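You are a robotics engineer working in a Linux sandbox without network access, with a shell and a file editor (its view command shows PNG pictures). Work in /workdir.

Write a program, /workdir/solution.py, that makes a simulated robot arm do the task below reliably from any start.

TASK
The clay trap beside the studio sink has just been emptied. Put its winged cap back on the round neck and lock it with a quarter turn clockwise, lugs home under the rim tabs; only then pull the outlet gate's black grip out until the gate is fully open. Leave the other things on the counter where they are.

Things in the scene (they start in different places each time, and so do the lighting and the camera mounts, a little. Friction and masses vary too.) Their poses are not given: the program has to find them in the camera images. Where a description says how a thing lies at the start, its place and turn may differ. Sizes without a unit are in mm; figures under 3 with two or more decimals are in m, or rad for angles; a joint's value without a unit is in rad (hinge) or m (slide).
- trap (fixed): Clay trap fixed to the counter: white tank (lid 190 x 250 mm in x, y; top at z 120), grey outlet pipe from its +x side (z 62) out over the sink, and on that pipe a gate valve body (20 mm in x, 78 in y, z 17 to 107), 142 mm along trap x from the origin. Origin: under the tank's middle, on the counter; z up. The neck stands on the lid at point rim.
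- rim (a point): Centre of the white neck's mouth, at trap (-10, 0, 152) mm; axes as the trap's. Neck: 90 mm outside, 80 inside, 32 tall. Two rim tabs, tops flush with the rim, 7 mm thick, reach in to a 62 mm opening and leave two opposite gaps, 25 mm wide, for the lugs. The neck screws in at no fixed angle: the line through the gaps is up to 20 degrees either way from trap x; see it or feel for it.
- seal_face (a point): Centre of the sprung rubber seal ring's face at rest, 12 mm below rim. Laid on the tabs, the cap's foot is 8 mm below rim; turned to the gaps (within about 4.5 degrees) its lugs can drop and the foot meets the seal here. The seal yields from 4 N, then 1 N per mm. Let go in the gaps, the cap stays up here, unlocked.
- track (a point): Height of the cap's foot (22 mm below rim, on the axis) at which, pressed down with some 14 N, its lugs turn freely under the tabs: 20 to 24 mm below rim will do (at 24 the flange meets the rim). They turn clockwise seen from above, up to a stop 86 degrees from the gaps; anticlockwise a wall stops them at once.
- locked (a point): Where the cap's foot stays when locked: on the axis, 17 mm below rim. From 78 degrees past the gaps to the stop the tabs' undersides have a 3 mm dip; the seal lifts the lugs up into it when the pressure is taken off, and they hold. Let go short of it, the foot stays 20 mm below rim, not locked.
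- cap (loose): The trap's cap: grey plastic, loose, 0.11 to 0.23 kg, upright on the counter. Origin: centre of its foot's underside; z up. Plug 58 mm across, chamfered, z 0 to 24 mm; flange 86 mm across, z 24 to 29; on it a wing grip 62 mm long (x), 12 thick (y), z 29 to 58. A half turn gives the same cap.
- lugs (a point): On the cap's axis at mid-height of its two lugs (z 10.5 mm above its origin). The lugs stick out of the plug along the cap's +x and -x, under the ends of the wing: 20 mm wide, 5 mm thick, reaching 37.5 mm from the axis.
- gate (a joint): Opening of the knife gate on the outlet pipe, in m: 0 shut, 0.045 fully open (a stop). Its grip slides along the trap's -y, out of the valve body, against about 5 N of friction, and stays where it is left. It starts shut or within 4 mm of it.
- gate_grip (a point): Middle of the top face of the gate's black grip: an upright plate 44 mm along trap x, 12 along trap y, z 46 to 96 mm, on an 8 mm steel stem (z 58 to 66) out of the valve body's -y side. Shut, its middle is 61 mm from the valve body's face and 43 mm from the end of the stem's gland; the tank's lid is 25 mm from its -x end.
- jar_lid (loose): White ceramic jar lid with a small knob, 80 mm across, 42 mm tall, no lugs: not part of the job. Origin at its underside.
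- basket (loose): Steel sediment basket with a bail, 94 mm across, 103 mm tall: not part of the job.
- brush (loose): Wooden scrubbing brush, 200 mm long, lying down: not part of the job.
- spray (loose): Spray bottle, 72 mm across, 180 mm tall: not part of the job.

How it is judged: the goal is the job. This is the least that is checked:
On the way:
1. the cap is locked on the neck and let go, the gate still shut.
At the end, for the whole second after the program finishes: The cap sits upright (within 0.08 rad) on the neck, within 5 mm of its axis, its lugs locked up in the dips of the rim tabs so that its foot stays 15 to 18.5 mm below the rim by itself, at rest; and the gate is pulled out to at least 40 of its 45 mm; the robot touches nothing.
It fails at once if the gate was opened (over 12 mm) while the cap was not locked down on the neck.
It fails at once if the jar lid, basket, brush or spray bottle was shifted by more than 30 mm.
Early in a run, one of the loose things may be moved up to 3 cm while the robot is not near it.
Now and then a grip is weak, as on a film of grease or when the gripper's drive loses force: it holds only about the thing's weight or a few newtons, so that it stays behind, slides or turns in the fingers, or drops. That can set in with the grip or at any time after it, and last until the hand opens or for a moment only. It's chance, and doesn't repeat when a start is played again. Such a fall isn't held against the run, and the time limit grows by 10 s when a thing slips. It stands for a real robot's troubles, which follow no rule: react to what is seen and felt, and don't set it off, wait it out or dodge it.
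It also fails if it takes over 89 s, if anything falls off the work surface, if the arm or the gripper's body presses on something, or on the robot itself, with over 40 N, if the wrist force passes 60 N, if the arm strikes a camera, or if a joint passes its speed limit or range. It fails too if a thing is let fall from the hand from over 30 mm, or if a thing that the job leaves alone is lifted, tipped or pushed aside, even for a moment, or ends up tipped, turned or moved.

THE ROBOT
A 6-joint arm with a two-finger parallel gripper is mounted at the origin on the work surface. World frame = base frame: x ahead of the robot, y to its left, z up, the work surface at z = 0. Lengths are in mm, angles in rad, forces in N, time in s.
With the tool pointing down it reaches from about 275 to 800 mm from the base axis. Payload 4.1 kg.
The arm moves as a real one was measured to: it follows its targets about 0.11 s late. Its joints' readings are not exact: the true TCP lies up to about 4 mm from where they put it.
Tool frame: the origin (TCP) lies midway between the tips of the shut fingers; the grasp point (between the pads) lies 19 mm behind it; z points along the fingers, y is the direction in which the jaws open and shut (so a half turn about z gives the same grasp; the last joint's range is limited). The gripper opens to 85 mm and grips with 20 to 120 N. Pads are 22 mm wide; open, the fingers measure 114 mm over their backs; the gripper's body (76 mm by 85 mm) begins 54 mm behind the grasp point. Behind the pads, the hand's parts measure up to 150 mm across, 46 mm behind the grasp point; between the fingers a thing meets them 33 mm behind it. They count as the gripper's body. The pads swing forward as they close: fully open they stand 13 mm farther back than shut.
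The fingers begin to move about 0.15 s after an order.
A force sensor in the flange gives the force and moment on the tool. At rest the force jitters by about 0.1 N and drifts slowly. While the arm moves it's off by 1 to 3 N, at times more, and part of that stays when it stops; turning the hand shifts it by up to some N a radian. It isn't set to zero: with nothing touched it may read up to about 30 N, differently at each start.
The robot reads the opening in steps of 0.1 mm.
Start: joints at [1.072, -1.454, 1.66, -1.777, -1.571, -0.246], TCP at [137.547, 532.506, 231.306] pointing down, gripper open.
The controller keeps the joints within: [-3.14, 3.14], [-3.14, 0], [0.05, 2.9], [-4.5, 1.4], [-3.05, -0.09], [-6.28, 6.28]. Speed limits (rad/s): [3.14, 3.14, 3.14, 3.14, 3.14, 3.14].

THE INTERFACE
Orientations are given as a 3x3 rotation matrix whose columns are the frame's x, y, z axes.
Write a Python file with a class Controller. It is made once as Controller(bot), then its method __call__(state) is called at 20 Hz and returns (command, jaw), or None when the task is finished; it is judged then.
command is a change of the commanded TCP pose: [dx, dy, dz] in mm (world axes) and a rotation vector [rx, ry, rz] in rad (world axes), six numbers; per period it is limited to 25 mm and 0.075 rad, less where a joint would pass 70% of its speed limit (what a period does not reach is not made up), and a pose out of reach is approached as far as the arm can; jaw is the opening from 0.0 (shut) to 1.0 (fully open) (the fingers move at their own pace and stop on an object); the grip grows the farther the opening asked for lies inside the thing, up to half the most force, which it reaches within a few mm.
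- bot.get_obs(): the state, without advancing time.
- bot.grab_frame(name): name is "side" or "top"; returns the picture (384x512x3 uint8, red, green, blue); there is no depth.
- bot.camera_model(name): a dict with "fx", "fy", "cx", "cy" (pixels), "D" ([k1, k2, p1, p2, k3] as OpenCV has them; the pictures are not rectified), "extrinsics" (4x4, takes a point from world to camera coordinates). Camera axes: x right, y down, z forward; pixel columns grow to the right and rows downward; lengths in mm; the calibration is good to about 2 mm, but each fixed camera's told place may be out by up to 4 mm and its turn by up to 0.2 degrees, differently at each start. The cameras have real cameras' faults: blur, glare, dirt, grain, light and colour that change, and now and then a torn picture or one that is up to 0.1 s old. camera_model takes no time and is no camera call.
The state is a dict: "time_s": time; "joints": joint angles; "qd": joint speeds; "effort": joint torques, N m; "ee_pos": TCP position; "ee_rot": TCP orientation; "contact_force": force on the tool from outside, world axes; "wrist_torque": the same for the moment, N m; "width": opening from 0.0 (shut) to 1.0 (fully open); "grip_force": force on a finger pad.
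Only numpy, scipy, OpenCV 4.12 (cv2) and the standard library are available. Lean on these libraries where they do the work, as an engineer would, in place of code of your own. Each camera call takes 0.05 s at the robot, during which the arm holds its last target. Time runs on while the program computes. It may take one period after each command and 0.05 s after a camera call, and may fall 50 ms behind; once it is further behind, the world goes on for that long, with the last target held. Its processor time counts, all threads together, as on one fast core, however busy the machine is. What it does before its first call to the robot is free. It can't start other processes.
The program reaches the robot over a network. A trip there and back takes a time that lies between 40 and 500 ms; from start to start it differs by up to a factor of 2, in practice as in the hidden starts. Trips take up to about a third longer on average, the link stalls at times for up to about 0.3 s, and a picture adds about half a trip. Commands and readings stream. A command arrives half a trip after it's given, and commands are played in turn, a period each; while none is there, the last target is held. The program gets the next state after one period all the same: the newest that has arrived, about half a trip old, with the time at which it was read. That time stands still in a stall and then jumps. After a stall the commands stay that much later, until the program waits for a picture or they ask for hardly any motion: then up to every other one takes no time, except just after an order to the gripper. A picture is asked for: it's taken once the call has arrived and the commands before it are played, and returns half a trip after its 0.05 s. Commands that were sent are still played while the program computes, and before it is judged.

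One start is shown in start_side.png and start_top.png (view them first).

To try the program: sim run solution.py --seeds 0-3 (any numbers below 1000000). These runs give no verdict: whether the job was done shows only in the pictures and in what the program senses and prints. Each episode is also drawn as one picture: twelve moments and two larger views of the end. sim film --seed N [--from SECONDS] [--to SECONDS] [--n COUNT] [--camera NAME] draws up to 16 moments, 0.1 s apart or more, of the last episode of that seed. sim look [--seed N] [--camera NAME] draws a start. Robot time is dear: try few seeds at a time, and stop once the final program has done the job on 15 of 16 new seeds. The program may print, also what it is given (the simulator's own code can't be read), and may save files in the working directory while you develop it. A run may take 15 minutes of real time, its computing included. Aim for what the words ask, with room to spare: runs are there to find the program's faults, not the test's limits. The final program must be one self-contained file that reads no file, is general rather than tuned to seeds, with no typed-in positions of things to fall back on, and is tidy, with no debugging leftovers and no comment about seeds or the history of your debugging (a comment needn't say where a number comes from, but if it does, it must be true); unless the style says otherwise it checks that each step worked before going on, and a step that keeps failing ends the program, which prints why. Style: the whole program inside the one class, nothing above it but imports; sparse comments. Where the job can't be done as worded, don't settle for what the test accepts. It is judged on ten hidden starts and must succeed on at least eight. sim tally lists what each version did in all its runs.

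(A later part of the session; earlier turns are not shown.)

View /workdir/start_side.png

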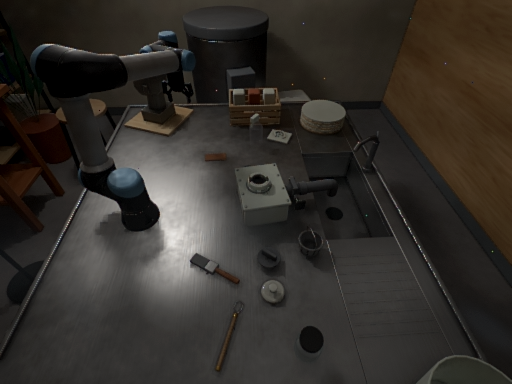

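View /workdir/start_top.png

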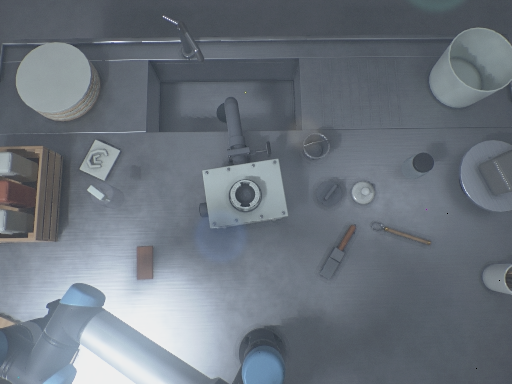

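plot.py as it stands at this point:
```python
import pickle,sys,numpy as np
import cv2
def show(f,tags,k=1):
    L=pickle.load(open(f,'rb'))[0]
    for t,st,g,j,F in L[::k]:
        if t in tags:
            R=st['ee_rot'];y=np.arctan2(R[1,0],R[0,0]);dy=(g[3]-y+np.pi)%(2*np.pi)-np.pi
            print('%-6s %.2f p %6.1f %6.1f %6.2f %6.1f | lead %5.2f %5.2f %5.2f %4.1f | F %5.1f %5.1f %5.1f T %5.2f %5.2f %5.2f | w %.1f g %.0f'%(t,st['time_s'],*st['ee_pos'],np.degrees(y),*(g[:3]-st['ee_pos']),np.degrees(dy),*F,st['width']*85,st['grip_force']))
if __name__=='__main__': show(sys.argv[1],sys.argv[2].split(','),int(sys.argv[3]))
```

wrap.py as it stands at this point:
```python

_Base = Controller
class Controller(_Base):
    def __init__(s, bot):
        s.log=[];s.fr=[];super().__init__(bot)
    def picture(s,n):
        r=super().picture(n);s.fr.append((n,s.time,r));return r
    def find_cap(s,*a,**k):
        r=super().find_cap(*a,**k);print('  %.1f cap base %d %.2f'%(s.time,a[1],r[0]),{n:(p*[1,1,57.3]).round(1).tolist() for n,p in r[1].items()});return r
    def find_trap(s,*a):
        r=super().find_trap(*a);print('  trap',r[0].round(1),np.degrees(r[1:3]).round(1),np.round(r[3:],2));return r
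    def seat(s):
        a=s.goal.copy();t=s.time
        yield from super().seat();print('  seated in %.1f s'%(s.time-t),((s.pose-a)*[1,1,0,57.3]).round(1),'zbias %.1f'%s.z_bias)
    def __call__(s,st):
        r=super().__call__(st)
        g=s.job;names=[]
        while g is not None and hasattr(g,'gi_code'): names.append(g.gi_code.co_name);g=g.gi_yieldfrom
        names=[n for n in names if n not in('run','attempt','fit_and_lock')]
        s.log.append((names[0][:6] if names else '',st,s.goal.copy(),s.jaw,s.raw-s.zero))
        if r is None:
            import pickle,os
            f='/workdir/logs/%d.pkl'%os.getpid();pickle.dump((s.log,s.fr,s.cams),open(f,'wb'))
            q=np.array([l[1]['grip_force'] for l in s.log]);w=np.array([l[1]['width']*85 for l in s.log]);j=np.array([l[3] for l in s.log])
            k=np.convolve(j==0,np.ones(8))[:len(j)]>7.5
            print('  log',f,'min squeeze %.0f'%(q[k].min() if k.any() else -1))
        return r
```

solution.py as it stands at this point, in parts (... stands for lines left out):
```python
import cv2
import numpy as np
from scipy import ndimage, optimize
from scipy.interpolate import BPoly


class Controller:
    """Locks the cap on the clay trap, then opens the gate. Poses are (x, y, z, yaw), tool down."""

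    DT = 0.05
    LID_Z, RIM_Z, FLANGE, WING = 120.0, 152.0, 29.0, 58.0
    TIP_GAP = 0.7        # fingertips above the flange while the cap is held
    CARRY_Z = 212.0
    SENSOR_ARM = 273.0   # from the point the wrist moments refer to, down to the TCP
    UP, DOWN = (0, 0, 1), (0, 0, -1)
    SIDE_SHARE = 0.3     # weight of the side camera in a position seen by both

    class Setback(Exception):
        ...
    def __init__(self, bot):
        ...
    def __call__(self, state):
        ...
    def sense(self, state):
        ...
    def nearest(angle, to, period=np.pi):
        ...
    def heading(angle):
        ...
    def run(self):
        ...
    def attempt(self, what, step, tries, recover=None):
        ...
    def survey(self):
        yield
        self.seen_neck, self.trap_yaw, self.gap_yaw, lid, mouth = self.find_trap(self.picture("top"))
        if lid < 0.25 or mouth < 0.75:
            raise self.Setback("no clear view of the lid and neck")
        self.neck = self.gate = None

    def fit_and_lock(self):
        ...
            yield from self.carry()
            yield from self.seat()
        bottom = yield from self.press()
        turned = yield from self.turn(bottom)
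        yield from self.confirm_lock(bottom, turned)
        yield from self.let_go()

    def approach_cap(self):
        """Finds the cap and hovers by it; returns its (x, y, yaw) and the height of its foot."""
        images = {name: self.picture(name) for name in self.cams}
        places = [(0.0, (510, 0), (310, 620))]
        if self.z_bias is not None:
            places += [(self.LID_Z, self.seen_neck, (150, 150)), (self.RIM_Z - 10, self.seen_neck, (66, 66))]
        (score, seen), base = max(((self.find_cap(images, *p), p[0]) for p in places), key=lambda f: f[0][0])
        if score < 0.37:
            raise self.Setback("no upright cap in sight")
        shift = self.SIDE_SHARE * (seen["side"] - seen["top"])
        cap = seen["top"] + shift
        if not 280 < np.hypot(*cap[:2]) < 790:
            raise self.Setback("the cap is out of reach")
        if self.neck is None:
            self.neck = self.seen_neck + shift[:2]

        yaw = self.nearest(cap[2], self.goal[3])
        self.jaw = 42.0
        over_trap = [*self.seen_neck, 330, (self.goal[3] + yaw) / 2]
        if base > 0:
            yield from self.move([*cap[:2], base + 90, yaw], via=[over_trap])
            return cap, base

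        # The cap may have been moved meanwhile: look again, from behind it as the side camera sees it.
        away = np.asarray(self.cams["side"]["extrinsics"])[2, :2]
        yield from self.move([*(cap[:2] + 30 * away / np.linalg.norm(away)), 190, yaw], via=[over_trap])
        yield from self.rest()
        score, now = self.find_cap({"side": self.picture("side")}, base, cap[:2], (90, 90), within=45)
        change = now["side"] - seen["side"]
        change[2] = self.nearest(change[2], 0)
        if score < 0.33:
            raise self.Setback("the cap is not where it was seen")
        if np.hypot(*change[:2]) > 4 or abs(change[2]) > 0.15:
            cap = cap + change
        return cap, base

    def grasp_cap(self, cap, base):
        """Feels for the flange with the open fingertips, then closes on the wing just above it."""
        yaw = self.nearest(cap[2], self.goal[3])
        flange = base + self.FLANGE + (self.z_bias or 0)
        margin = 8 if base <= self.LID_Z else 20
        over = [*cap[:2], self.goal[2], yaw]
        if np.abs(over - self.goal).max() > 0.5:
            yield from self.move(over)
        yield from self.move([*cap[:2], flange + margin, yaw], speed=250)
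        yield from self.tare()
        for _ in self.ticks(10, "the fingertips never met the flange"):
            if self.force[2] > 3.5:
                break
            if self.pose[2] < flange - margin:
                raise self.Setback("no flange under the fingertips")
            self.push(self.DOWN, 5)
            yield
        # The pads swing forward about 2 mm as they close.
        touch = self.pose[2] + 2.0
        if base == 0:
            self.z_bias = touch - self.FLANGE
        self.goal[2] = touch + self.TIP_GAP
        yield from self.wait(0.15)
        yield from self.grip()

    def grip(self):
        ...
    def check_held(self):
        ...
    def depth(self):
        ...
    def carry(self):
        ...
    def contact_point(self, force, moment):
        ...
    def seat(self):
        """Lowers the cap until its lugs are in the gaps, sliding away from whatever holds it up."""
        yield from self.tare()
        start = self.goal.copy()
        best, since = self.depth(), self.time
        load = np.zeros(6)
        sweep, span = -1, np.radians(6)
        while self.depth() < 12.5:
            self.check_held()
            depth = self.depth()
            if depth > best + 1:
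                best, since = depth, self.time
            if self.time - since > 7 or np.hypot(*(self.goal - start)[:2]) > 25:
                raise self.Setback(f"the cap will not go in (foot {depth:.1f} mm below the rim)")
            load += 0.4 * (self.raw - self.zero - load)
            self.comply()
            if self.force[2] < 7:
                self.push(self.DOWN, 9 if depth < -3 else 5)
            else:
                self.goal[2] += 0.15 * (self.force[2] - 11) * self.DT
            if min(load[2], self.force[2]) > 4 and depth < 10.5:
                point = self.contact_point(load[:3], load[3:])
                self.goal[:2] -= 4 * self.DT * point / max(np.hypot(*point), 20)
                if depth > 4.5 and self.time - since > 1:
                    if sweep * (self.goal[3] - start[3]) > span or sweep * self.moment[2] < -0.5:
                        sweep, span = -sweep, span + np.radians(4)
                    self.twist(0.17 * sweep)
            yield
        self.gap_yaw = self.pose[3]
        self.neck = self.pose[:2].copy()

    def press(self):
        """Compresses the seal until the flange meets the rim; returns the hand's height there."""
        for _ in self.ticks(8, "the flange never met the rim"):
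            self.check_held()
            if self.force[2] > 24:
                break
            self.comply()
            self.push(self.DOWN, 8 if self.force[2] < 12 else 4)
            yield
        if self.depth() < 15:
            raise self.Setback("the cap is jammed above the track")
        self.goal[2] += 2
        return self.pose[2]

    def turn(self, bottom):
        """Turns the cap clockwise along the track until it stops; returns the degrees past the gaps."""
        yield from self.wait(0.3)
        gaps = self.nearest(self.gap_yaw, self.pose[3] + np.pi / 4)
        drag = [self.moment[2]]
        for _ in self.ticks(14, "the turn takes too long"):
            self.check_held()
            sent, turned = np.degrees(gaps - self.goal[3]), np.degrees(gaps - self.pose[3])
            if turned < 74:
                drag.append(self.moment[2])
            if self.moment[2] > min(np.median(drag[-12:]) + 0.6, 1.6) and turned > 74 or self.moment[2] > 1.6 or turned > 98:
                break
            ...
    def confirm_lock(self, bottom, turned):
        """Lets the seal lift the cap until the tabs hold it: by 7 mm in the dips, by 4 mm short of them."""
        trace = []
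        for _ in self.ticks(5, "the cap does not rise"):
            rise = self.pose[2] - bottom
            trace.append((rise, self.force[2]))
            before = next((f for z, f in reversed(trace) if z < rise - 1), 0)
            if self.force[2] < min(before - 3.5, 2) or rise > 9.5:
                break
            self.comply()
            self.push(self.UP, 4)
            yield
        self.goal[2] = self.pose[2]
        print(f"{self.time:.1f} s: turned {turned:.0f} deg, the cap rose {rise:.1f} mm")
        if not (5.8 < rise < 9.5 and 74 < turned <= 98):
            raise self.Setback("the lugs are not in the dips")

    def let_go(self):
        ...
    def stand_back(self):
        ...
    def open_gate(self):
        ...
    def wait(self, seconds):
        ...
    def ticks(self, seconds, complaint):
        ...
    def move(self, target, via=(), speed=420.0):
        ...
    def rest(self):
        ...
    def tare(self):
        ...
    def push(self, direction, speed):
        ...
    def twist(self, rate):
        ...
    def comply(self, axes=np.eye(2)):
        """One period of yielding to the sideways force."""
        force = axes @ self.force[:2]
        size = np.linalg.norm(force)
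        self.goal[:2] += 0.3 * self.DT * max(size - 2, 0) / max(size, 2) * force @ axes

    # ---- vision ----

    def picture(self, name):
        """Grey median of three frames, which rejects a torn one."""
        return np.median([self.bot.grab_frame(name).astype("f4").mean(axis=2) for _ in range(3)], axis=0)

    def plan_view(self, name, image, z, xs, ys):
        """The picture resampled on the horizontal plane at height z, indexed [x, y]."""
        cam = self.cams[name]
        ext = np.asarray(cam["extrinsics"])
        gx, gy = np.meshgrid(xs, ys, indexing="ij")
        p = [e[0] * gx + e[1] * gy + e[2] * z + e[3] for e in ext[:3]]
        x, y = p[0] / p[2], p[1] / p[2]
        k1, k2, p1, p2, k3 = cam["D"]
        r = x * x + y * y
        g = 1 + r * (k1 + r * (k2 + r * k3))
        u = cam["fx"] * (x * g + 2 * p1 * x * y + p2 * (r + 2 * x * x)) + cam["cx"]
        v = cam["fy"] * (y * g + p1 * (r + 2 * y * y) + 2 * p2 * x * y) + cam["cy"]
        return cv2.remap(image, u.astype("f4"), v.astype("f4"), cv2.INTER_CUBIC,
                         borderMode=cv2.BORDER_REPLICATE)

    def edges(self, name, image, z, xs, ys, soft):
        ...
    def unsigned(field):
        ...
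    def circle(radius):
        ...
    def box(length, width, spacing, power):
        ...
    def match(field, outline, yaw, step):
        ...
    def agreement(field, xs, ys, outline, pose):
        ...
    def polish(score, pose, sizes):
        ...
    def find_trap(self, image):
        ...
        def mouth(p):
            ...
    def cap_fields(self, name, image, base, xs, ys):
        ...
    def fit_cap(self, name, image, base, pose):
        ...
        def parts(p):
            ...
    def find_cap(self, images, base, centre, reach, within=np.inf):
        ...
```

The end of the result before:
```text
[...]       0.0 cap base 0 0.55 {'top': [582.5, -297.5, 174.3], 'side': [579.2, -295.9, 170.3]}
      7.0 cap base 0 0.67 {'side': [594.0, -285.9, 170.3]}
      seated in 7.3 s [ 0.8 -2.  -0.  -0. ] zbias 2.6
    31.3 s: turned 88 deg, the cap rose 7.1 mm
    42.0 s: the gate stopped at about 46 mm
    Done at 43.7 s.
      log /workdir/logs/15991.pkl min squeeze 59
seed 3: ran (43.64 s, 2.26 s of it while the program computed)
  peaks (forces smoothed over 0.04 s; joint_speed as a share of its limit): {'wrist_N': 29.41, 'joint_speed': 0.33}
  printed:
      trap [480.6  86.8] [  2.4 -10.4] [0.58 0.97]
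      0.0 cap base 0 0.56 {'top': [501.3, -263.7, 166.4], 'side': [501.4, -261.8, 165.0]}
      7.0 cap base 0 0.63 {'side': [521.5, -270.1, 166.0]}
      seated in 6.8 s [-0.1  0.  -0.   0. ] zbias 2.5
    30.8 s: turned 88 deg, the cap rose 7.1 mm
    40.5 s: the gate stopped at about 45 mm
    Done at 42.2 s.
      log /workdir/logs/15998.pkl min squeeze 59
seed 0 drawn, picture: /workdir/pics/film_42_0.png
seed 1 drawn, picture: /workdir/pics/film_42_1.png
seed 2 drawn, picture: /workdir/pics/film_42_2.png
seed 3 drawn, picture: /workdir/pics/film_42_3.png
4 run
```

```bash
cd /workdir; python3 - <<'E'
import pickle,numpy as np
for f in (15988,15993,15991,15998):
    L=pickle.load(open(f'logs/{f}.pkl','rb'))[0]
    o={}
    for t,st,g,j,F in L:
        o.setdefault(t,[]).append((np.linalg.norm(F[:3]),st['time_s']))
    print(f,{k:'%.0f@%.1f (%.1fs)'%(*max(v),len(v)/20) for k,v in o.items()})
E
python3 plot.py logs/15988.pkl press,turn,confir 2; python3 plot.py logs/15993.pkl grasp_ 2 | tail -32
```

View /workdir/pics/film_42_1.png

```text
15988 {'survey': '29@0.0 (0.1s)', 'approa': '30@4.5 (4.0s)', 'grasp_': '30@7.8 (5.2s)', 'carry': '8@16.4 (3.8s)', 'seat': '9@21.6 (7.2s)', 'press': '23@25.8 (2.1s)', 'turn': '35@26.0 (5.0s)', 'confir': '15@30.9 (1.6s)', 'let_go': '14@32.7 (0.6s)', 'open_g': '22@42.8 (10.2s)', 'move': '3@43.6 (0.8s)', 'rest': '2@44.1 (0.3s)', '': '1@44.4 (0.1s)'}
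15993 {'survey': '15@0.0 (0.1s)', 'approa': '15@4.7 (3.3s)', 'grasp_': '16@11.5 (6.8s)', 'carry': '5@17.7 (3.6s)', 'seat': '20@23.5 (7.8s)', 'press': '24@27.7 (2.1s)', 'turn': '46@28.0 (4.9s)', 'confir': '16@32.7 (2.0s)', 'let_go': '18@34.8 (0.5s)', 'open_g': '25@45.8 (11.2s)', 'move': '2@46.7 (0.8s)', 'rest': '1@47.2 (0.2s)', '': '1@47.4 (0.1s)'}
15991 {'survey': '21@0.0 (0.1s)', 'approa': '24@5.0 (3.8s)', 'grasp_': '23@8.7 (5.0s)', 'carry': '4@14.5 (2.9s)', 'seat': '10@20.7 (7.3s)', 'press': '22@24.6 (2.0s)', 'turn': '32@24.7 (4.7s)', 'confir': '15@29.4 (1.9s)', 'let_go': '18@31.6 (0.7s)', 'open_g': '23@42.2 (10.8s)', 'move': '2@43.0 (0.8s)', 'rest': '1@43.5 (0.2s)', '': '0@43.7 (0.1s)'}
15998 {'survey': '7@0.0 (0.1s)', 'approa': '9@5.3 (3.5s)', 'grasp_': '10@11.4 (5.1s)', 'carry': '5@13.2 (3.0s)', 'seat': '6@22.3 (6.8s)', 'press': '23@24.3 (2.0s)', 'turn': '33@24.5 (4.7s)', 'confir': '14@29.0 (1.8s)', 'let_go': '10@31.0 (0.5s)', 'open_g': '23@40.6 (9.9s)', 'move': '3@41.7 (0.8s)', 'rest': '1@42.0 (0.2s)', '': '1@42.2 (0.1s)'}
press  23.77 p  479.8   48.3 171.35   -4.7 | lead -0.17  0.18 -2.17  0.0 | F  -0.7  -1.1   5.9 T -0.40  0.14 -0.00 | w 11.0 g 60
press  23.87 p  479.8   48.3 170.89   -4.7 | lead -0.18  0.17 -2.50  0.0 | F  -1.0  -0.9   6.2 T -0.40  0.21 -0.02 | w 11.0 g 60
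press  23.97 p  479.8   48.3 170.37   -4.7 | lead -0.18  0.17 -2.79  0.0 | F  -1.1  -1.0   6.6 T -0.38  0.29 -0.01 | w 11.0 g 60
press  24.06 p  479.8   48.3 169.73   -4.7 | lead -0.18  0.17 -2.95  0.0 | F  -1.4  -1.0   6.9 T -0.38  0.35 -0.01 | w 11.0 g 60
press  24.06 p  479.8   48.3 169.73   -4.7 | lead -0.18  0.17 -3.12  0.0 | F  -1.4  -1.0   6.9 T -0.38  0.35 -0.01 | w 11.0 g 60
press  24.06 p  479.8   48.3 169.73   -4.7 | lead -0.18  0.17 -3.12  0.0 | F  -1.4  -1.0   6.9 T -0.38  0.35 -0.01 | w 11.0 g 60
press  24.37 p  479.8   48.3 167.72   -4.7 | lead -0.20  0.16 -1.91  0.0 | F  -2.1  -0.7   9.1 T -0.36  0.55 -0.02 | w 11.0 g 61
press  24.47 p  479.8   48.3 167.38   -4.7 | lead -0.22  0.16 -2.37  0.0 | F  -2.4  -1.0   9.5 T -0.34  0.62 -0.02 | w 11.0 g 61
press  24.57 p  479.8   48.3 167.06   -4.7 | lead -0.24  0.15 -2.85  0.0 | F  -2.5  -0.7   9.8 T -0.32  0.70 -0.01 | w 11.0 g 61
press  24.67 p  479.8   48.3 166.44   -4.7 | lead -0.27  0.15 -3.03  0.0 | F  -3.1  -0.5  10.3 T -0.31  0.74 -0.02 | w 11.0 g 61
press  24.77 p  479.8   48.3 165.69   -4.7 | lead -0.31  0.14 -3.08  0.0 | F  -3.4  -0.7  10.9 T -0.30  0.82  0.01 | w 11.0 g 61
press  24.87 p  479.8   48.3 164.94   -4.7 | lead -0.36  0.14 -3.12  0.0 | F  -3.5  -0.5  11.6 T -0.25  0.86 -0.01 | w 11.0 g 61
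press  24.97 p  479.8   48.3 164.18   -4.7 | lead -0.40  0.14 -2.58  0.0 | F  -3.7  -0.2  12.6 T -0.24  0.90 -0.01 | w 11.0 g 61
press  25.07 p  479.8   48.3 163.43   -4.7 | lead -0.44  0.14 -2.23  0.0 | F  -3.4  -0.1  13.1 T -0.23  0.92 -0.01 | w 11.0 g 61
press  25.17 p  479.8   48.3 162.72   -4.7 | lead -0.46  0.13 -1.92  0.0 | F  -3.4  -0.2  13.4 T -0.19  0.89 -0.01 | w 11.0 g 62
press  25.27 p  479.8   48.3 162.27   -4.7 | lead -0.49  0.13 -1.87  0.0 | F  -3.4  -0.4  13.9 T -0.16  0.87  0.00 | w 11.0 g 62
press  25.36 p  479.8   48.3 161.93   -4.7 | lead -0.51  0.14 -1.93  0.0 | F  -3.2   0.1  14.3 T -0.16  0.82 -0.01 | w 11.0 g 62
press  25.47 p  479.7   48.3 161.53   -4.7 | lead -0.52  0.14 -1.93  0.0 | F  -3.0   0.1  14.8 T -0.14  0.79 -0.01 | w 11.0 g 62
press  25.57 p  479.7   48.3 161.16   -4.7 | lead -0.55  0.14 -1.96  0.0 | F  -3.0  -0.2  14.8 T -0.13  0.77 -0.00 | w 11.0 g 62
press  25.66 p  479.7   48.3 160.82   -4.7 | lead -0.56  0.14 -2.02  0.0 | F  -3.1   0.3  15.5 T -0.13  0.75 -0.01 | w 11.0 g 62
press  25.77 p  479.7   48.3 160.56   -4.7 | lead -0.67  0.14 -2.16 -0.0 | F  -6.5   0.8  22.2 T  0.02  1.62  0.00 | w 11.0 g 63
turn   25.87 p  479.7   48.3 160.45   -4.7 | lead -0.68  0.13 -0.05 -0.0 | F -10.1   1.4  28.0 T  0.12  2.46 -0.01 | w 11.0 g 64
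turn   25.97 p  479.7   48.3 160.33   -4.7 | lead -0.66  0.11  0.07 -0.0 | F -12.4   1.8  32.6 T  0.15  2.93 -0.03 | w 11.0 g 64
turn   26.07 p  479.7   48.3 160.97   -4.7 | lead -0.62  0.13 -0.57 -0.0 | F  -1.9  -0.1  15.8 T -0.11  0.42 -0.00 | w 11.0 g 62
turn   26.17 p  479.7   48.3 161.34   -4.7 | lead -0.61  0.14 -0.84 -3.2 | F  -1.7   0.1  15.1 T -0.11  0.33 -0.00 | w 11.0 g 62
turn   26.27 p  479.7   48.3 161.42   -5.2 | lead -0.65  0.14 -0.82 -5.9 | F  -0.8   0.3  14.5 T -0.00  0.05  0.09 | w 11.0 g 62
turn   26.37 p  479.8   48.4 161.57   -7.5 | lead -0.78  0.06 -0.90 -6.6 | F   0.8   0.1  14.5 T  0.19 -0.40  0.11 | w 11.0 g 62
turn   26.47 p  479.9   48.4 161.72  -10.6 | lead -0.87  0.09 -1.00 -6.8 | F   2.2  -0.5  14.4 T -0.03 -0.64  0.15 | w 11.0 g 62
turn   26.57 p  480.0   48.3 161.82  -13.7 | lead -0.91  0.17 -1.07 -6.8 | F   2.1  -2.1  14.0 T -0.32 -0.74  0.17 | w 11.0 g 62
turn   26.67 p  480.0   48.2 161.89  -16.8 | lead -0.93  0.23 -1.13 -6.8 | F   2.6  -2.1  14.2 T -0.48 -0.88  0.18 | w 11.0 g 62
turn   26.77 p  480.1   48.1 161.96  -20.0 | lead -0.95  0.22 -1.19 -6.8 | F   2.8  -3.9  13.7 T -0.60 -0.97  0.17 | w 11.0 g 62
turn   26.87 p  480.1   48.0 161.98  -23.1 | lead -0.94  0.25 -1.20 -6.8 | F   1.2  -4.7  13.7 T -0.89 -0.83  0.21 | w 11.0 g 62
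turn   26.92 p  480.1   48.0 161.97  -24.7 | lead -0.89  0.22 -1.19 -8.4 | F   1.7  -5.0  13.7 T -0.97 -0.72  0.20 | w 11.0 g 62
turn   26.92 p  480.1   48.0 161.97  -24.7 | lead -0.86  0.12 -1.18 -11.5 | F   1.7  -5.0  13.7 T -0.97 -0.72  0.20 | w 11.0 g 62
turn   27.17 p  480.0   47.8 161.93  -29.8 | lead -0.80  0.16 -1.13 -8.0 | F   0.5  -6.3  13.9 T -1.05 -0.43  0.22 | w 11.0 g 62
turn   27.27 p  480.1   47.8 161.93  -30.8 | lead -0.79  0.07 -1.12 -10.2 | F   0.7  -6.3  13.9 T -1.06 -0.41  0.22 | w 11.0 g 62
turn   27.37 p  480.1   47.7 161.92  -33.5 | lead -0.79  0.03 -1.09 -10.6 | F  -0.2  -7.2  13.6 T -1.19 -0.29  0.26 | w 11.0 g 62
turn   27.46 p  480.1   47.5 161.91  -36.3 | lead -0.81  0.01 -1.07 -11.0 | F  -1.0  -7.5  14.2 T -1.19 -0.15  0.24 | w 11.0 g 62
turn   27.57 p  480.1   47.4 161.91  -39.7 | lead -0.83 -0.02 -1.06 -10.7 | F  -1.0  -7.5  14.2 T -1.12 -0.13  0.23 | w 11.0 g 62
turn   27.67 p  480.1   47.3 161.92  -42.8 | lead -0.87 -0.05 -1.05 -10.7 | F  -1.4  -7.9  13.7 T -1.19 -0.19  0.28 | w 11.0 g 62
turn   27.77 p  480.1   47.1 161.95  -46.0 | lead -0.90 -0.04 -1.08 -10.7 | F  -1.3  -8.6  14.2 T -1.35 -0.14  0.29 | w 11.0 g 62
turn   27.87 p  480.1   46.9 161.96  -49.2 | lead -0.93 -0.08 -1.08 -10.7 | F  -1.6  -9.6  14.0 T -1.35 -0.21  0.27 | w 11.0 g 62
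turn   27.97 p  480.1   46.8 162.00  -52.3 | lead -0.97 -0.18 -1.11 -10.7 | F  -1.4  -9.2  13.6 T -1.15 -0.31  0.25 | w 11.0 g 62
turn   28.07 p  480.0   46.7 162.00  -55.4 | lead -0.96 -0.26 -1.11 -10.7 | F  -1.8  -8.4  14.2 T -0.94 -0.16  0.25 | w 11.0 g 62
turn   28.17 p  479.9   46.5 161.95  -58.6 | lead -0.90 -0.29 -1.06 -10.7 | F  -2.8  -7.3  13.9 T -0.75  0.11  0.26 | w 11.0 g 62
turn   28.27 p  479.9   46.4 161.93  -61.7 | lead -0.94 -0.32 -1.03 -10.7 | F  -4.1  -7.1  13.5 T -0.53  0.12  0.24 | w 11.0 g 62
turn   28.37 p  479.8   46.2 161.94  -64.9 | lead -1.00 -0.33 -1.02 -10.7 | F  -4.1  -7.2  14.4 T -0.50  0.12  0.25 | w 11.0 g 62
turn   28.42 p  479.8   46.1 161.93  -66.5 | lead -1.08 -0.40 -1.01 -12.3 | F  -5.1  -7.6  14.6 T -0.51  0.19  0.28 | w 11.0 g 62
turn   28.42 p  479.8   46.1 161.93  -66.5 | lead -1.20 -0.57 -1.00 -12.3 | F  -5.1  -7.6  14.6 T -0.51  0.19  0.28 | w 11.0 g 62
turn   28.42 p  479.8   46.1 161.93  -66.5 | lead -1.32 -0.75 -0.98 -12.3 | F  -5.1  -7.6  14.6 T -0.51  0.19  0.28 | w 11.0 g 62
turn   28.77 p  479.7   45.7 162.01  -75.5 | lead -1.28 -0.47 -1.07 -6.4 | F  -4.1  -7.7  13.9 T -0.37 -0.15  0.27 | w 11.0 g 62
turn   28.87 p  479.6   45.5 162.03  -77.6 | lead -1.30 -0.51 -1.08 -4.4 | F  -4.2  -7.3  13.9 T -0.31 -0.24  0.26 | w 11.0 g 62
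turn   28.97 p  479.5   45.4 162.09  -78.7 | lead -1.27 -0.48 -1.15 -3.2 | F  -2.5  -6.1  14.2 T  0.05 -0.55  0.23 | w 11.0 g 62
turn   29.07 p  479.4   45.2 162.12  -80.7 | lead -1.23 -0.43 -1.20 -2.0 | F  -2.6  -6.2  14.1 T  0.19 -0.66  0.22 | w 11.0 g 62
turn   29.17 p  479.3   45.0 162.13  -81.7 | lead -1.17 -0.36 -1.23 -1.8 | F  -2.2  -5.4  13.8 T  0.49 -0.81  0.21 | w 11.0 g 62
turn   29.27 p  479.3   44.9 162.13  -82.4 | lead -1.15 -0.34 -1.25 -1.9 | F  -2.1  -4.7  13.8 T  0.60 -0.89  0.22 | w 11.0 g 62
turn   29.37 p  479.2   44.8 162.12  -83.2 | lead -1.14 -0.31 -1.25 -1.9 | F  -2.3  -4.7  14.0 T  0.62 -0.87  0.24 | w 11.0 g 62
turn   29.47 p  479.2   44.7 162.09  -84.0 | lead -1.14 -0.29 -1.24 -1.9 | F  -2.5  -4.4  14.0 T  0.60 -0.82  0.23 | w 11.0 g 62
turn   29.57 p  479.1   44.6 162.07  -84.8 | lead -1.15 -0.28 -1.23 -1.9 | F  -3.0  -4.8  13.9 T  0.55 -0.77  0.20 | w 11.0 g 62
turn   29.67 p  479.1   44.5 162.05  -85.6 | lead -1.16 -0.28 -1.22 -1.9 | F  -3.0  -4.9  13.3 T  0.50 -0.75  0.25 | w 11.0 g 62
turn   29.77 p  479.0   44.4 162.04  -86.4 | lead -1.16 -0.28 -1.21 -1.9 | F  -2.8  -4.6  13.7 T  0.54 -0.79  0.22 | w 11.0 g 62
turn   29.87 p  478.9   44.3 162.03  -87.2 | lead -1.17 -0.27 -1.21 -1.9 | F  -3.2  -4.9  13.8 T  0.54 -0.78  0.24 | w 11.0 g 62
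turn   29.97 p  478.9   44.2 162.03  -88.0 | lead -1.18 -0.26 -1.21 -1.9 | F  -3.1  -4.6  14.0 T  0.49 -0.73  0.23 | w 11.0 g 62
turn   30.07 p  478.8   44.1 162.03  -88.8 | lead -1.19 -0.28 -1.22 -1.9 | F  -3.2  -5.3  14.0 T  0.50 -0.74  0.27 | w 11.0 g 62
turn   30.15 p  478.8   44.1 162.01  -89.5 | lead -1.19 -0.33 -1.19 -2.1 | F  -4.0  -5.0  14.2 T  0.55 -0.69  0.37 | w 11.0 g 62
turn   30.15 p  478.8   44.1 162.01  -89.5 | lead -1.27 -0.43 -1.19 -2.9 | F  -4.0  -5.0  14.2 T  0.55 -0.69  0.37 | w 11.0 g 62
turn   30.37 p  478.4   44.0 161.91  -91.0 | lead -1.06 -0.43 -1.09 -1.8 | F  -6.9  -4.5  14.9 T  0.68  0.14  0.56 | w 11.0 g 62
turn   30.46 p  478.4   44.0 161.90  -91.2 | lead -1.16 -0.53 -1.06 -2.3 | F  -7.7  -4.3  15.2 T  0.76  0.41  0.58 | w 11.0 g 62
turn   30.57 p  478.2   43.9 161.83  -92.0 | lead -1.15 -0.57 -0.97 -2.4 | F  -9.3  -4.0  15.7 T  0.95  0.81  0.69 | w 11.0 g 62
turn   30.67 p  478.0   43.9 161.83  -92.7 | lead -1.10 -0.58 -0.95  0.9 | F  -8.7  -2.9  15.4 T  1.15  0.57  0.96 | w 11.0 g 63
turn   30.77 p  477.9   43.8 161.85  -93.5 | lead -0.98 -0.54 -0.97  1.6 | F  -7.7  -2.2  14.5 T  1.28  0.22  1.24 | w 11.0 g 65
confir 30.87 p  477.8   43.8 161.88  -94.1 | lead -0.93 -0.53 -0.81  2.3 | F  -5.7  -2.0  13.6 T  1.37 -0.24  1.36 | w 11.0 g 68
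confir 30.97 p  477.7   43.8 161.89  -92.5 | lead -0.99 -0.53 -0.41  0.6 | F  -4.7  -1.7  12.4 T  1.45 -0.50  0.61 | w 11.0 g 62
confir 31.06 p  477.7   43.7 162.01  -91.9 | lead -0.96 -0.51 -0.14  0.1 | F  -3.5  -2.4  10.0 T  1.35 -0.80  0.43 | w 11.0 g 61
confir 31.17 p  477.6   43.7 162.32  -91.8 | lead -0.92 -0.49 -0.04 -0.0 | F  -2.9  -2.4   9.5 T  1.37 -0.94  0.39 | w 11.0 g 61
confir 31.27 p  477.5   43.6 162.70  -91.8 | lead -0.92 -0.48 -0.03 -0.0 | F  -2.2  -2.3   8.7 T  1.42 -1.08  0.39 | w 11.0 g 61
confir 31.37 p  477.5   43.6 163.10  -91.8 | lead -0.92 -0.48 -0.02 -0.0 | F  -2.1  -2.3   8.6 T  1.44 -1.20  0.40 | w 11.0 g 61
confir 31.47 p  477.5   43.6 163.48  -91.8 | lead -0.91 -0.48 -0.01 -0.0 | F  -2.0  -2.0   8.3 T  1.47 -1.28  0.41 | w 11.0 g 61
confir 31.56 p  477.5   43.6 163.84  -91.8 | lead -0.91 -0.48  0.03 -0.0 | F  -1.5  -2.2   8.0 T  1.45 -1.36  0.41 | w 11.0 g 61
confir 31.67 p  477.5   43.6 164.26  -91.8 | lead -0.91 -0.48  0.02 -0.0 | F  -1.4  -2.3   7.3 T  1.46 -1.44  0.42 | w 11.0 g 61
confir 31.77 p  477.5   43.5 164.64  -91.8 | lead -0.90 -0.48  0.03 -0.0 | F  -1.0  -2.0   7.0 T  1.46 -1.49  0.41 | w 11.0 g 61
confir 31.82 p  477.4   43.5 164.83  -91.8 | lead -0.89 -0.47  0.24 -0.0 | F  -0.7  -2.2   7.1 T  1.47 -1.53  0.41 | w 11.0 g 61
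confir 31.82 p  477.4   43.5 164.83  -91.8 | lead -0.90 -0.48  0.64 -0.0 | F  -0.7  -2.2   7.1 T  1.47 -1.53  0.41 | w 11.0 g 61
confir 32.06 p  477.5   43.5 165.43  -91.8 | lead -0.91 -0.48  0.45 -0.0 | F  -0.4  -2.2   6.4 T  1.47 -1.70  0.40 | w 11.0 g 61
confir 32.17 p  477.4   43.5 165.60  -91.8 | lead -0.90 -0.47  0.67 -0.0 | F  -0.3  -2.3   6.3 T  1.43 -1.72  0.42 | w 11.0 g 61
confir 32.27 p  477.4   43.5 165.94  -91.8 | lead -0.88 -0.48  0.73 -0.0 | F  -0.7  -2.4   5.9 T  1.45 -1.67  0.43 | w 11.0 g 61
confir 32.37 p  477.4   43.5 166.31  -91.8 | lead -0.87 -0.48  0.76 -0.0 | F  -0.7  -2.4   5.6 T  1.43 -1.69  0.42 | w 11.0 g 60
grasp_ 10.97 p  551.9 -186.9  31.13  150.8 | lead -0.00  0.00 -1.36 -0.0 | F   0.2   0.0   0.1 T -0.01 -0.01  0.00 | w 42.0 g 0
grasp_ 11.07 p  551.9 -186.9  30.58  150.8 | lead -0.00  0.00 -1.32 -0.0 | F   0.2  -0.1   0.0 T  0.02 -0.00 -0.00 | w 42.0 g 0
grasp_ 11.18 p  551.9 -186.9  30.04  150.8 | lead  0.01  0.00 -1.27 -0.0 | F   0.2  -0.1  -0.1 T  0.01 -0.01 -0.01 | w 42.0 g 0
grasp_ 11.28 p  551.9 -186.9  29.59  150.8 | lead -0.00  0.00 -1.32 -0.0 | F   0.0   0.0  -0.2 T -0.00 -0.00 -0.01 | w 42.0 g 0
grasp_ 11.38 p  551.9 -187.0  29.30  150.8 | lead -0.04  0.07  2.78  0.0 | F  -3.5   1.8   8.9 T  0.37  1.16 -0.10 | w 42.0 g 4
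grasp_ 11.48 p  552.0 -187.1  29.22  150.8 | lead -0.07  0.15  2.85  0.0 | F  -6.1   2.9  14.0 T  0.58  1.90 -0.17 | w 42.0 g 7
grasp_ 11.58 p  551.9 -186.9  31.09  150.9 | lead -0.02  0.01  0.98 -0.0 | F   0.3  -0.1  -0.1 T -0.00 -0.01  0.00 | w 42.0 g 0
grasp_ 11.68 p  551.9 -187.0  31.98  150.8 | lead -0.05  0.04  0.10 -0.0 | F   0.2  -0.4  -0.5 T -0.01 -0.01  0.01 | w 42.0 g 0
grasp_ 11.78 p  551.9 -186.9  32.08  150.8 | lead -0.02  0.01 -0.01 -0.0 | F   0.2   0.0  -0.8 T  0.00  0.01  0.01 | w 39.5 g 0
grasp_ 11.88 p  551.9 -186.9  32.08  150.8 | lead -0.01  0.01 -0.01 -0.0 | F   0.1  -0.2  -0.8 T -0.01 -0.01 -0.01 | w 33.5 g 0
grasp_ 11.98 p  551.9 -186.9  32.08  150.8 | lead  0.00  0.00  0.00 -0.0 | F   0.2  -0.3  -0.9 T -0.01 -0.00  0.01 | w 27.3 g 0
grasp_ 12.07 p  551.9 -186.9  32.07  150.8 | lead  0.00 -0.00  0.01 -0.0 | F  -0.1  -0.2  -0.8 T -0.01 -0.00  0.01 | w 21.6 g 0
grasp_ 12.18 p  551.9 -187.0  32.10  150.8 | lead  0.01  0.06 -0.02  0.0 | F   0.0  -0.1  -0.8 T -0.00  0.01  0.01 | w 15.3 g 0
grasp_ 12.28 p  552.0 -187.1  32.26  150.8 | lead -0.07  0.14 -0.18  0.0 | F  -0.5  -0.0   2.7 T -0.05  0.27 -0.00 | w 11.0 g 60
grasp_ 12.38 p  552.0 -187.1  32.26  150.8 | lead -0.07  0.13 -0.18  0.0 | F  -0.6  -0.5   1.8 T -0.14  0.22  0.01 | w 11.0 g 60
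grasp_ 12.48 p  552.0 -187.1  32.26  150.8 | lead -0.06  0.16 -0.18  0.0 | F  -0.5  -0.8  -0.1 T -0.18  0.07  0.02 | w 11.4 g 29
grasp_ 12.57 p  551.9 -187.0  32.14  150.8 | lead -0.01  0.11 -0.07  0.0 | F  -0.1  -0.7   0.1 T -0.21  0.05  0.01 | w 11.9 g 4
grasp_ 12.68 p  551.9 -187.0  32.12  150.8 | lead  0.00  0.10 -0.04  0.0 | F   0.1  -0.6  -0.0 T -0.22  0.06  0.00 | w 11.9 g 4
grasp_ 12.78 p  551.9 -187.0  32.11  150.8 | lead  0.00  0.10 -0.03  0.0 | F  -0.1  -0.6  -0.2 T -0.23  0.07  0.01 | w 11.9 g 4
grasp_ 12.88 p  551.9 -187.0  32.12  150.8 | lead  0.00  0.10 -0.04  0.0 | F  -0.1  -0.5  -0.1 T -0.23  0.06  0.01 | w 11.9 g 4
grasp_ 12.98 p  551.9 -186.9  32.08  150.8 | lead  0.01  0.02  0.00  0.0 | F   0.1  -0.1  -0.4 T  0.00 -0.02 -0.01 | w 23.8 g 0
grasp_ 13.07 p  551.9 -186.9  32.08  150.8 | lead  0.00  0.00  0.00 -0.0 | F  -0.2   0.2  -0.2 T -0.02 -0.01  0.00 | w 30.0 g 0
grasp_ 13.18 p  551.9 -186.9  32.08  150.8 | lead  0.00  0.00  0.00 -0.0 | F  -0.1  -0.2  -0.5 T -0.01 -0.00 -0.00 | w 30.0 g 0
grasp_ 13.28 p  551.9 -186.9  32.08  150.8 | lead  0.00  0.00  0.00 -0.0 | F   0.0  -0.1  -0.3 T -0.01  0.00  0.01 | w 30.0 g 0
grasp_ 13.38 p  551.9 -186.9  32.07  150.8 | lead  0.00 -0.00  0.00 -0.0 | F  -0.1   0.0  -0.3 T -0.01 -0.01  0.01 | w 30.0 g 0
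grasp_ 13.47 p  551.9 -186.9  32.08  150.8 | lead  0.00  0.01  0.00  0.0 | F  -0.2  -0.2  -0.3 T  0.01 -0.02 -0.00 | w 30.0 g 0
grasp_ 13.57 p  551.9 -186.9  32.08  150.8 | lead  0.00  0.00  0.00 -0.0 | F  -0.0  -0.2  -0.3 T  0.02 -0.01  0.00 | w 24.9 g 0
grasp_ 13.68 p  551.9 -186.9  32.08  150.8 | lead  0.00  0.00  0.00 -0.0 | F  -0.2  -0.2  -0.3 T -0.00  0.01 -0.00 | w 18.5 g 0
grasp_ 13.78 p  551.9 -186.9  32.08  150.8 | lead  0.00  0.00  0.00 -0.0 | F  -0.1   0.1  -0.2 T  0.10 -0.04 -0.00 | w 12.3 g 0
grasp_ 13.88 p  552.0 -187.0  32.26  150.9 | lead -0.08  0.05 -0.19 -0.0 | F  -0.6   0.4   2.5 T  0.08  0.20 -0.01 | w 11.0 g 60
grasp_ 13.97 p  552.0 -187.0  32.26  150.9 | lead -0.09  0.06 -0.19 -0.0 | F  -0.1   0.2   2.4 T  0.07  0.20 -0.01 | w 11.0 g 60
grasp_ 14.07 p  552.0 -187.0  32.26  150.9 | lead -0.08  0.05 -0.18 -0.0 | F  -0.5   0.7   2.5 T  0.07  0.19 -0.01 | w 11.0 g 60
```

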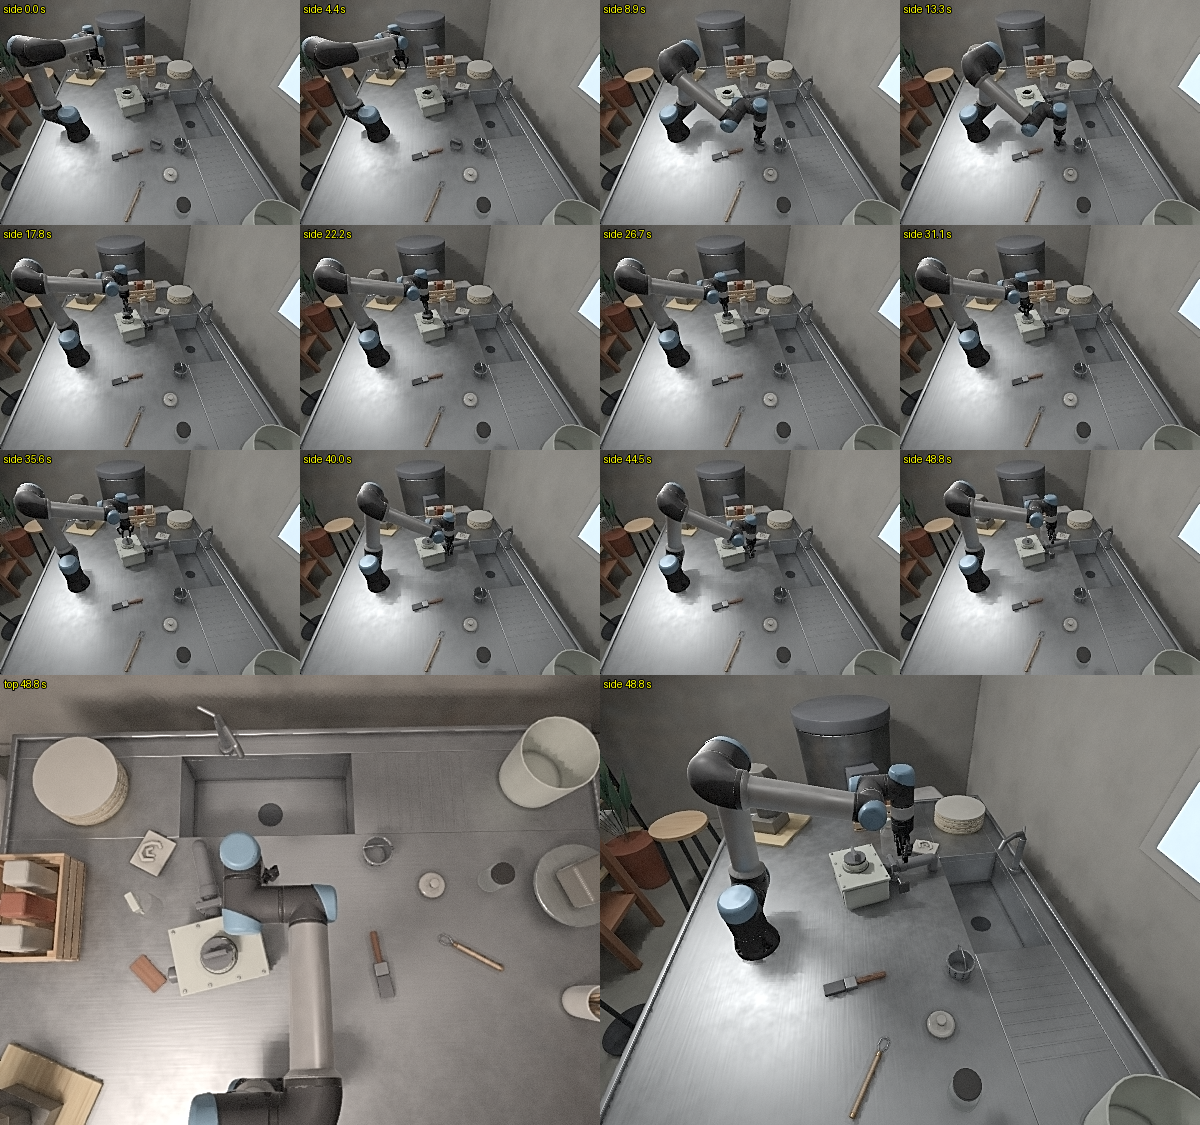

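```bash
cd /workdir; cat > ed.py <<'E'
s=open('solution.py').read()
def rep(a,b):
    global s
    assert s.count(a)==1,a
    s=s.replace(a,b)
def between(a,b,new):
    global s
    i=s.index(a);j=s.index(b,i);s=s[:i]+new+s[j:]
def save(): open('solution.py','w').write(s)
E
python3 - <<'E'
from ed import *
between("    def approach_cap(","        shift = self.SIDE",'''    def locate_cap(self):
        """The cap's pose in each camera, once two looks agree, and the height of its foot."""
        places = [(0.0, (510, 0), (310, 620))]
        if self.z_bias is not None:
            places += [(self.LID_Z, self.seen_neck, (150, 150)), (self.RIM_Z - 10, self.seen_neck, (66, 66))]
        images = self.pictures("top", "side")
        (_, seen), base = max(((self.find_cap(images, *p), p[0]) for p in places), key=lambda f: f[0][0])
        for _ in range(4):
            before = seen["top"][:2]
            score, seen = self.find_cap(self.pictures("top", "side"), base, before, (90, 90), within=45)
            if score > 0.37 and np.hypot(*(seen["top"][:2] - before)) < 2:
                return seen, base
        raise self.Setback("no upright cap at rest in sight")

    def approach_cap(self):
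        """Finds the cap and hovers by it; returns its (x, y, yaw) and the height of its foot."""
        seen, base = self.locate_cap()
''')
rep('{"side": self.picture("side")}','self.pictures("side")')
rep('self.find_trap(self.picture("top"))','self.find_trap(self.pictures("top")["top"])')
between("    def picture(self","    def plan_view",'''    def pictures(self, *names):
        """For each camera the grey median of three frames, which rejects a torn one."""
        frames = np.array([[self.bot.grab_frame(name) for name in names] for _ in range(3)], "f4")
        return dict(zip(names, np.median(frames.mean(axis=-1), axis=0)))

''')
between("    def grasp_cap(","        yield from self.tare()",'''    def dodge_tank(self, cap):
        """Shift along the jaws that keeps the knuckles off the trap; closing then draws the cap out."""
        jaws = self.heading(cap[2] + np.pi / 2)
        axes = np.array([self.heading(self.trap_yaw), self.heading(self.trap_yaw + np.pi / 2)])

        def clearance(shift):
            knuckles = (cap[:2] - self.neck + np.outer(shift + np.linspace(-60, 60, 5), jaws)) @ axes.T
            return np.linalg.norm(knuckles - np.clip(knuckles, [-85, -125], [175, 125]), axis=1).min()
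        return jaws * max(sorted(range(-24, 25, 2), key=abs), key=lambda shift: min(clearance(shift), 23))

    def grasp_cap(self, cap, base):
        """Feels for the flange with the open fingertips, then closes on the wing just above it."""
        shift = self.dodge_tank(cap) if base == 0 else np.zeros(2)
        self.jaw = min(42 + 2 * np.hypot(*shift), 85)
        swing = 13 * ((self.jaw - 11) / 74) ** 2    # the pads move forward as they close
        flange = base + self.FLANGE + (self.z_bias or 0) - swing
        margin = 8 if base <= self.LID_Z else 20
        spot = [*(cap[:2] + shift), flange + margin, self.nearest(cap[2], self.goal[3])]
        yield from self.move([*spot[:2], self.goal[2], spot[3]])
        yield from self.move(spot, speed=250)
''')
rep('''        # The pads swing forward about 2 mm as they close.
        touch = self.pose[2] + 2.0''','''        touch = self.pose[2] + swing''')
rep("    TIP_GAP = 0.7 ","    TIP_GAP = 0.6 ")
between("    def press(self)","    def turn(",'''    def press(self):
        """Compresses the seal until the flange meets the rim; returns the hand's height there."""
        trace = []
        for _ in self.ticks(10, "the flange never met the rim"):
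            self.check_held()
            if self.force_step(trace) > 3.5 and self.force[2] > 15 or self.force[2] > 26:
                break
            self.comply()
            self.push(self.DOWN, 8 if self.force[2] < 10 else 2.5)
            yield
        if self.depth() < 15:
            raise self.Setback("the cap is jammed above the track")
        self.goal[2] += 1.5
        return self.pose[2]

    def force_step(self, trace):
        """Change of the vertical force over the last millimetre of travel; the seal alone makes 1 N."""
        trace.append((self.pose[2], self.force[2]))
        return self.force[2] - next((f for z, f in reversed(trace) if abs(z - self.pose[2]) > 1), trace[0][1])

''')
between("        trace = []\n        for _ in self.ticks(5,","        self.goal[2] = self.pose[2]\n        print",'''        trace, rise = [], 0.0
        for _ in self.ticks(5, "the cap does not rise"):
            if self.force_step(trace) < -3.5 and self.force[2] < 2 or rise > 9.5:
                break
            rise = self.pose[2] - bottom
            self.comply()
            self.push(self.UP, 4)
            yield
''')
rep("5.8 < rise","4.8 < rise")
save()
E
sed -i 's/    def picture(s,n):/    def pictures(s,*n):/; s/super().picture(n)/super().pictures(*n)/' wrap.py
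cat >> wrap.py <<'E'
    def dodge_tank(s,c):
        r=super().dodge_tank(c)
        if r.any(): print('  shift',r)
        return r
E
cat > pk.py <<'E'
import pickle,numpy as np,sys
for f in sys.argv[1:]:
    L=pickle.load(open(f,'rb'))[0]
    o={}
    for t,st,g,j,F in L:
        o.setdefault(t,[]).append((np.linalg.norm(F[:3]),st['time_s']))
    print(f,{k:'%.0f@%.1f (%.1fs)'%(*max(v),len(v)/20) for k,v in o.items()})
E
cat solution.py wrap.py > dev.py; sim run dev.py --seeds 5-12 | grep -v drawn
```

```text
seed 5: ran (74.91 s, 3.2 s of it while the program computed)
  peaks (forces smoothed over 0.04 s; joint_speed as a share of its limit): {'wrist_N': 31.69, 'joint_speed': 0.52}
  printed:
      trap [445.3 252.3] [ -5.8 -23.8] [0.53 0.97]
      0.0 cap base 0 0.53 {'top': [476.0, -74.5, 0.3], 'side': [477.2, -74.2, 3.6]}
      0.0 cap base 0 0.52 {'top': [476.0, -74.5, 1.1], 'side': [477.4, -74.3, 3.2]}
      7.4 cap base 0 0.46 {'side': [477.4, -74.3, 3.8]}
    27.6 s, locking the cap: the cap will not go in (foot 3.1 mm below the rim)
      31.3 cap base 0 0.27 {'top': [557.0, -322.8, -2.9], 'side': [551.4, -332.2, 3.1]}
      31.3 cap base 120 0.38 {'top': [446.8, 257.6, 158.3], 'side': [446.8, 257.5, 163.5]}
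      31.3 cap base 142 0.51 {'top': [445.1, 253.2, 159.1], 'side': [444.0, 255.1, 163.6]}
      31.3 cap base 142 0.51 {'top': [445.2, 253.1, 158.9], 'side': [444.0, 255.2, 163.5]}
      seated in 6.8 s [-0.1 -0.  -0.   0. ] zbias 2.2
    62.1 s: turned 88 deg, the cap rose 7.0 mm
    71.9 s: the gate stopped at about 47 mm
    Done at 73.5 s.
      log /workdir/logs/20959.pkl min squeeze 58
seed 6: ran (47.56 s, 1.86 s of it while the program computed)
  peaks (forces smoothed over 0.04 s; joint_speed as a share of its limit): {'wrist_N': 23.99, 'joint_speed': 0.33}
  printed:
      trap [477.6 107.6] [ -3.3 -10.2] [0.57 0.96]
      0.0 cap base 0 0.51 {'top': [558.8, -301.7, 83.8], 'side': [561.1, -297.7, 84.8]}
      0.0 cap base 0 0.51 {'top': [559.0, -301.9, 85.7], 'side': [560.9, -297.4, 84.8]}
      8.2 cap base 0 0.52 {'side': [585.3, -300.2, 83.6]}
      seated in 7.4 s [ 1.2  0.3 -0.  -0. ] zbias 2.7
    34.1 s: turned 88 deg, the cap rose 6.9 mm
    44.5 s: the gate stopped at about 47 mm
    Done at 46.2 s.
      log /workdir/logs/20962.pkl min squeeze 60
seed 7: ran (46.28 s, 1.57 s of it while the program computed)
  peaks (forces smoothed over 0.04 s; joint_speed as a share of its limit): {'wrist_N': 22.52, 'joint_speed': 0.46}
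  printed:
      trap [466.7 319.7] [-7.8  4.4] [0.64 0.97]
      0.0 cap base 0 0.58 {'top': [425.9, -286.3, 138.3], 'side': [424.2, -284.6, 139.3]}
      0.0 cap base 0 0.58 {'top': [426.0, -286.0, 138.1], 'side': [424.1, -284.5, 139.6]}
      7.5 cap base 0 0.64 {'side': [410.6, -292.7, 137.7]}
      seated in 7.1 s [ 0.7  1.3 -0.   0. ] zbias 2.5
    33.6 s: turned 88 deg, the cap rose 7.1 mm
    43.0 s: the gate stopped at about 45 mm
    Done at 44.9 s.
      log /workdir/logs/20961.pkl min squeeze 59
seed 8: ran (44.69 s, 1.88 s of it while the program computed)
  peaks (forces smoothed over 0.04 s; joint_speed as a share of its limit): {'wrist_N': 22.57, 'joint_speed': 0.44}
  printed:
      trap [510.8 116. ] [8.3 2.7] [0.6  0.95]
      0.0 cap base 0 0.59 {'top': [483.3, -159.0, 122.4], 'side': [481.8, -162.1, 124.5]}
      0.0 cap base 0 0.59 {'top': [483.4, -158.8, 122.0], 'side': [481.9, -162.0, 124.5]}
      7.2 cap base 0 0.51 {'side': [497.1, -159.1, 123.1]}
      seated in 7.2 s [ 0.7  1.8 -0.   0. ] zbias 2.4
    31.8 s: turned 88 deg, the cap rose 6.9 mm
    41.7 s: the gate stopped at about 45 mm
    Done at 43.3 s.
      log /workdir/logs/20960.pkl min squeeze 59
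seed 9: ran (23.43 s, 1.71 s of it while the program computed)
  peaks (forces smoothed over 0.04 s; joint_speed as a share of its limit): {'wrist_N': 9.42, 'joint_speed': 0.37}
  printed:
      trap [449.9 174. ] [ 8.2 24.3] [0.48 0.97]
      0.0 cap base 0 0.43 {'top': [628.2, -294.7, 109.7], 'side': [621.9, -297.4, 110.2]}
      0.0 cap base 0 0.46 {'top': [629.7, -296.0, 110.1], 'side': [621.9, -297.5, 110.8]}
      8.1 cap base 0 0.55 {'side': [639.3, -289.6, 110.7]}
    13.8 s, locking the cap: it slipped out of the fingers
    Stopped: the arm is not where it was sent
      log /workdir/logs/25218.pkl min squeeze 0
seed 10: ran (46.6 s, 1.73 s of it while the program computed)
  peaks (forces smoothed over 0.04 s; joint_speed as a share of its limit): {'wrist_N': 24.51, 'joint_speed': 0.36}
  printed:
      trap [461.8 197. ] [-10.3   3.4] [0.66 0.95]
      0.0 cap base 0 0.49 {'top': [637.8, -276.4, 20.3], 'side': [640.7, -270.1, 20.0]}
      0.0 cap base 0 0.48 {'top': [637.6, -276.3, 20.2], 'side': [640.2, -270.1, 19.5]}
      8.2 cap base 0 0.55 {'side': [645.9, -290.8, 21.4]}
      seated in 6.9 s [-0.1  0.  -0.   0. ] zbias 3.1
    33.8 s: turned 88 deg, the cap rose 6.7 mm
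    43.5 s: the gate stopped at about 46 mm
    Done at 45.2 s.
      log /workdir/logs/25221.pkl min squeeze 59
seed 11: ran (41.58 s, 1.72 s of it while the program computed)
  peaks (forces smoothed over 0.04 s; joint_speed as a share of its limit): {'wrist_N': 21.58, 'joint_speed': 0.47}
  printed:
      trap [416.4 107.5] [-13.3 -28.6] [0.52 0.96]
      0.0 cap base 0 0.60 {'top': [416.3, -292.2, 32.2], 'side': [422.3, -290.7, 30.8]}
      0.0 cap base 0 0.60 {'top': [416.3, -292.2, 32.9], 'side': [422.5, -290.6, 30.3]}
      8.1 cap base 0 0.65 {'side': [413.3, -265.5, 32.1]}
      seated in 9.5 s [ 1.6  2.5 -0.  -0. ] zbias 2.4
    34.0 s: turned 87 deg, the cap rose 4.6 mm
    34.0 s, locking the cap: the lugs are not in the dips
    Stopped: the arm is not where it was sent
      log /workdir/logs/25225.pkl min squeeze 13
seed 12: ran (46.14 s, 1.51 s of it while the program computed)
  peaks (forces smoothed over 0.04 s; joint_speed as a share of its limit): {'wrist_N': 23.86, 'joint_speed': 0.4}
  printed:
      trap [475.9 202.8] [ -9.4 -24.5] [0.66 0.96]
      0.0 cap base 0 0.60 {'top': [526.8, -289.0, 124.2], 'side': [522.0, -289.3, 126.2]}
      0.0 cap base 0 0.60 {'top': [526.8, -289.0, 124.3], 'side': [522.1, -289.5, 125.5]}
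      7.6 cap base 0 0.52 {'side': [510.3, -281.2, 125.8]}
      seated in 6.8 s [-0.1 -0.  -0.   0. ] zbias 2.6
    32.8 s: turned 88 deg, the cap rose 7.0 mm
    43.1 s: the gate stopped at about 46 mm
    Done at 44.8 s.
      log /workdir/logs/28005.pkl min squeeze 59
8 run
```

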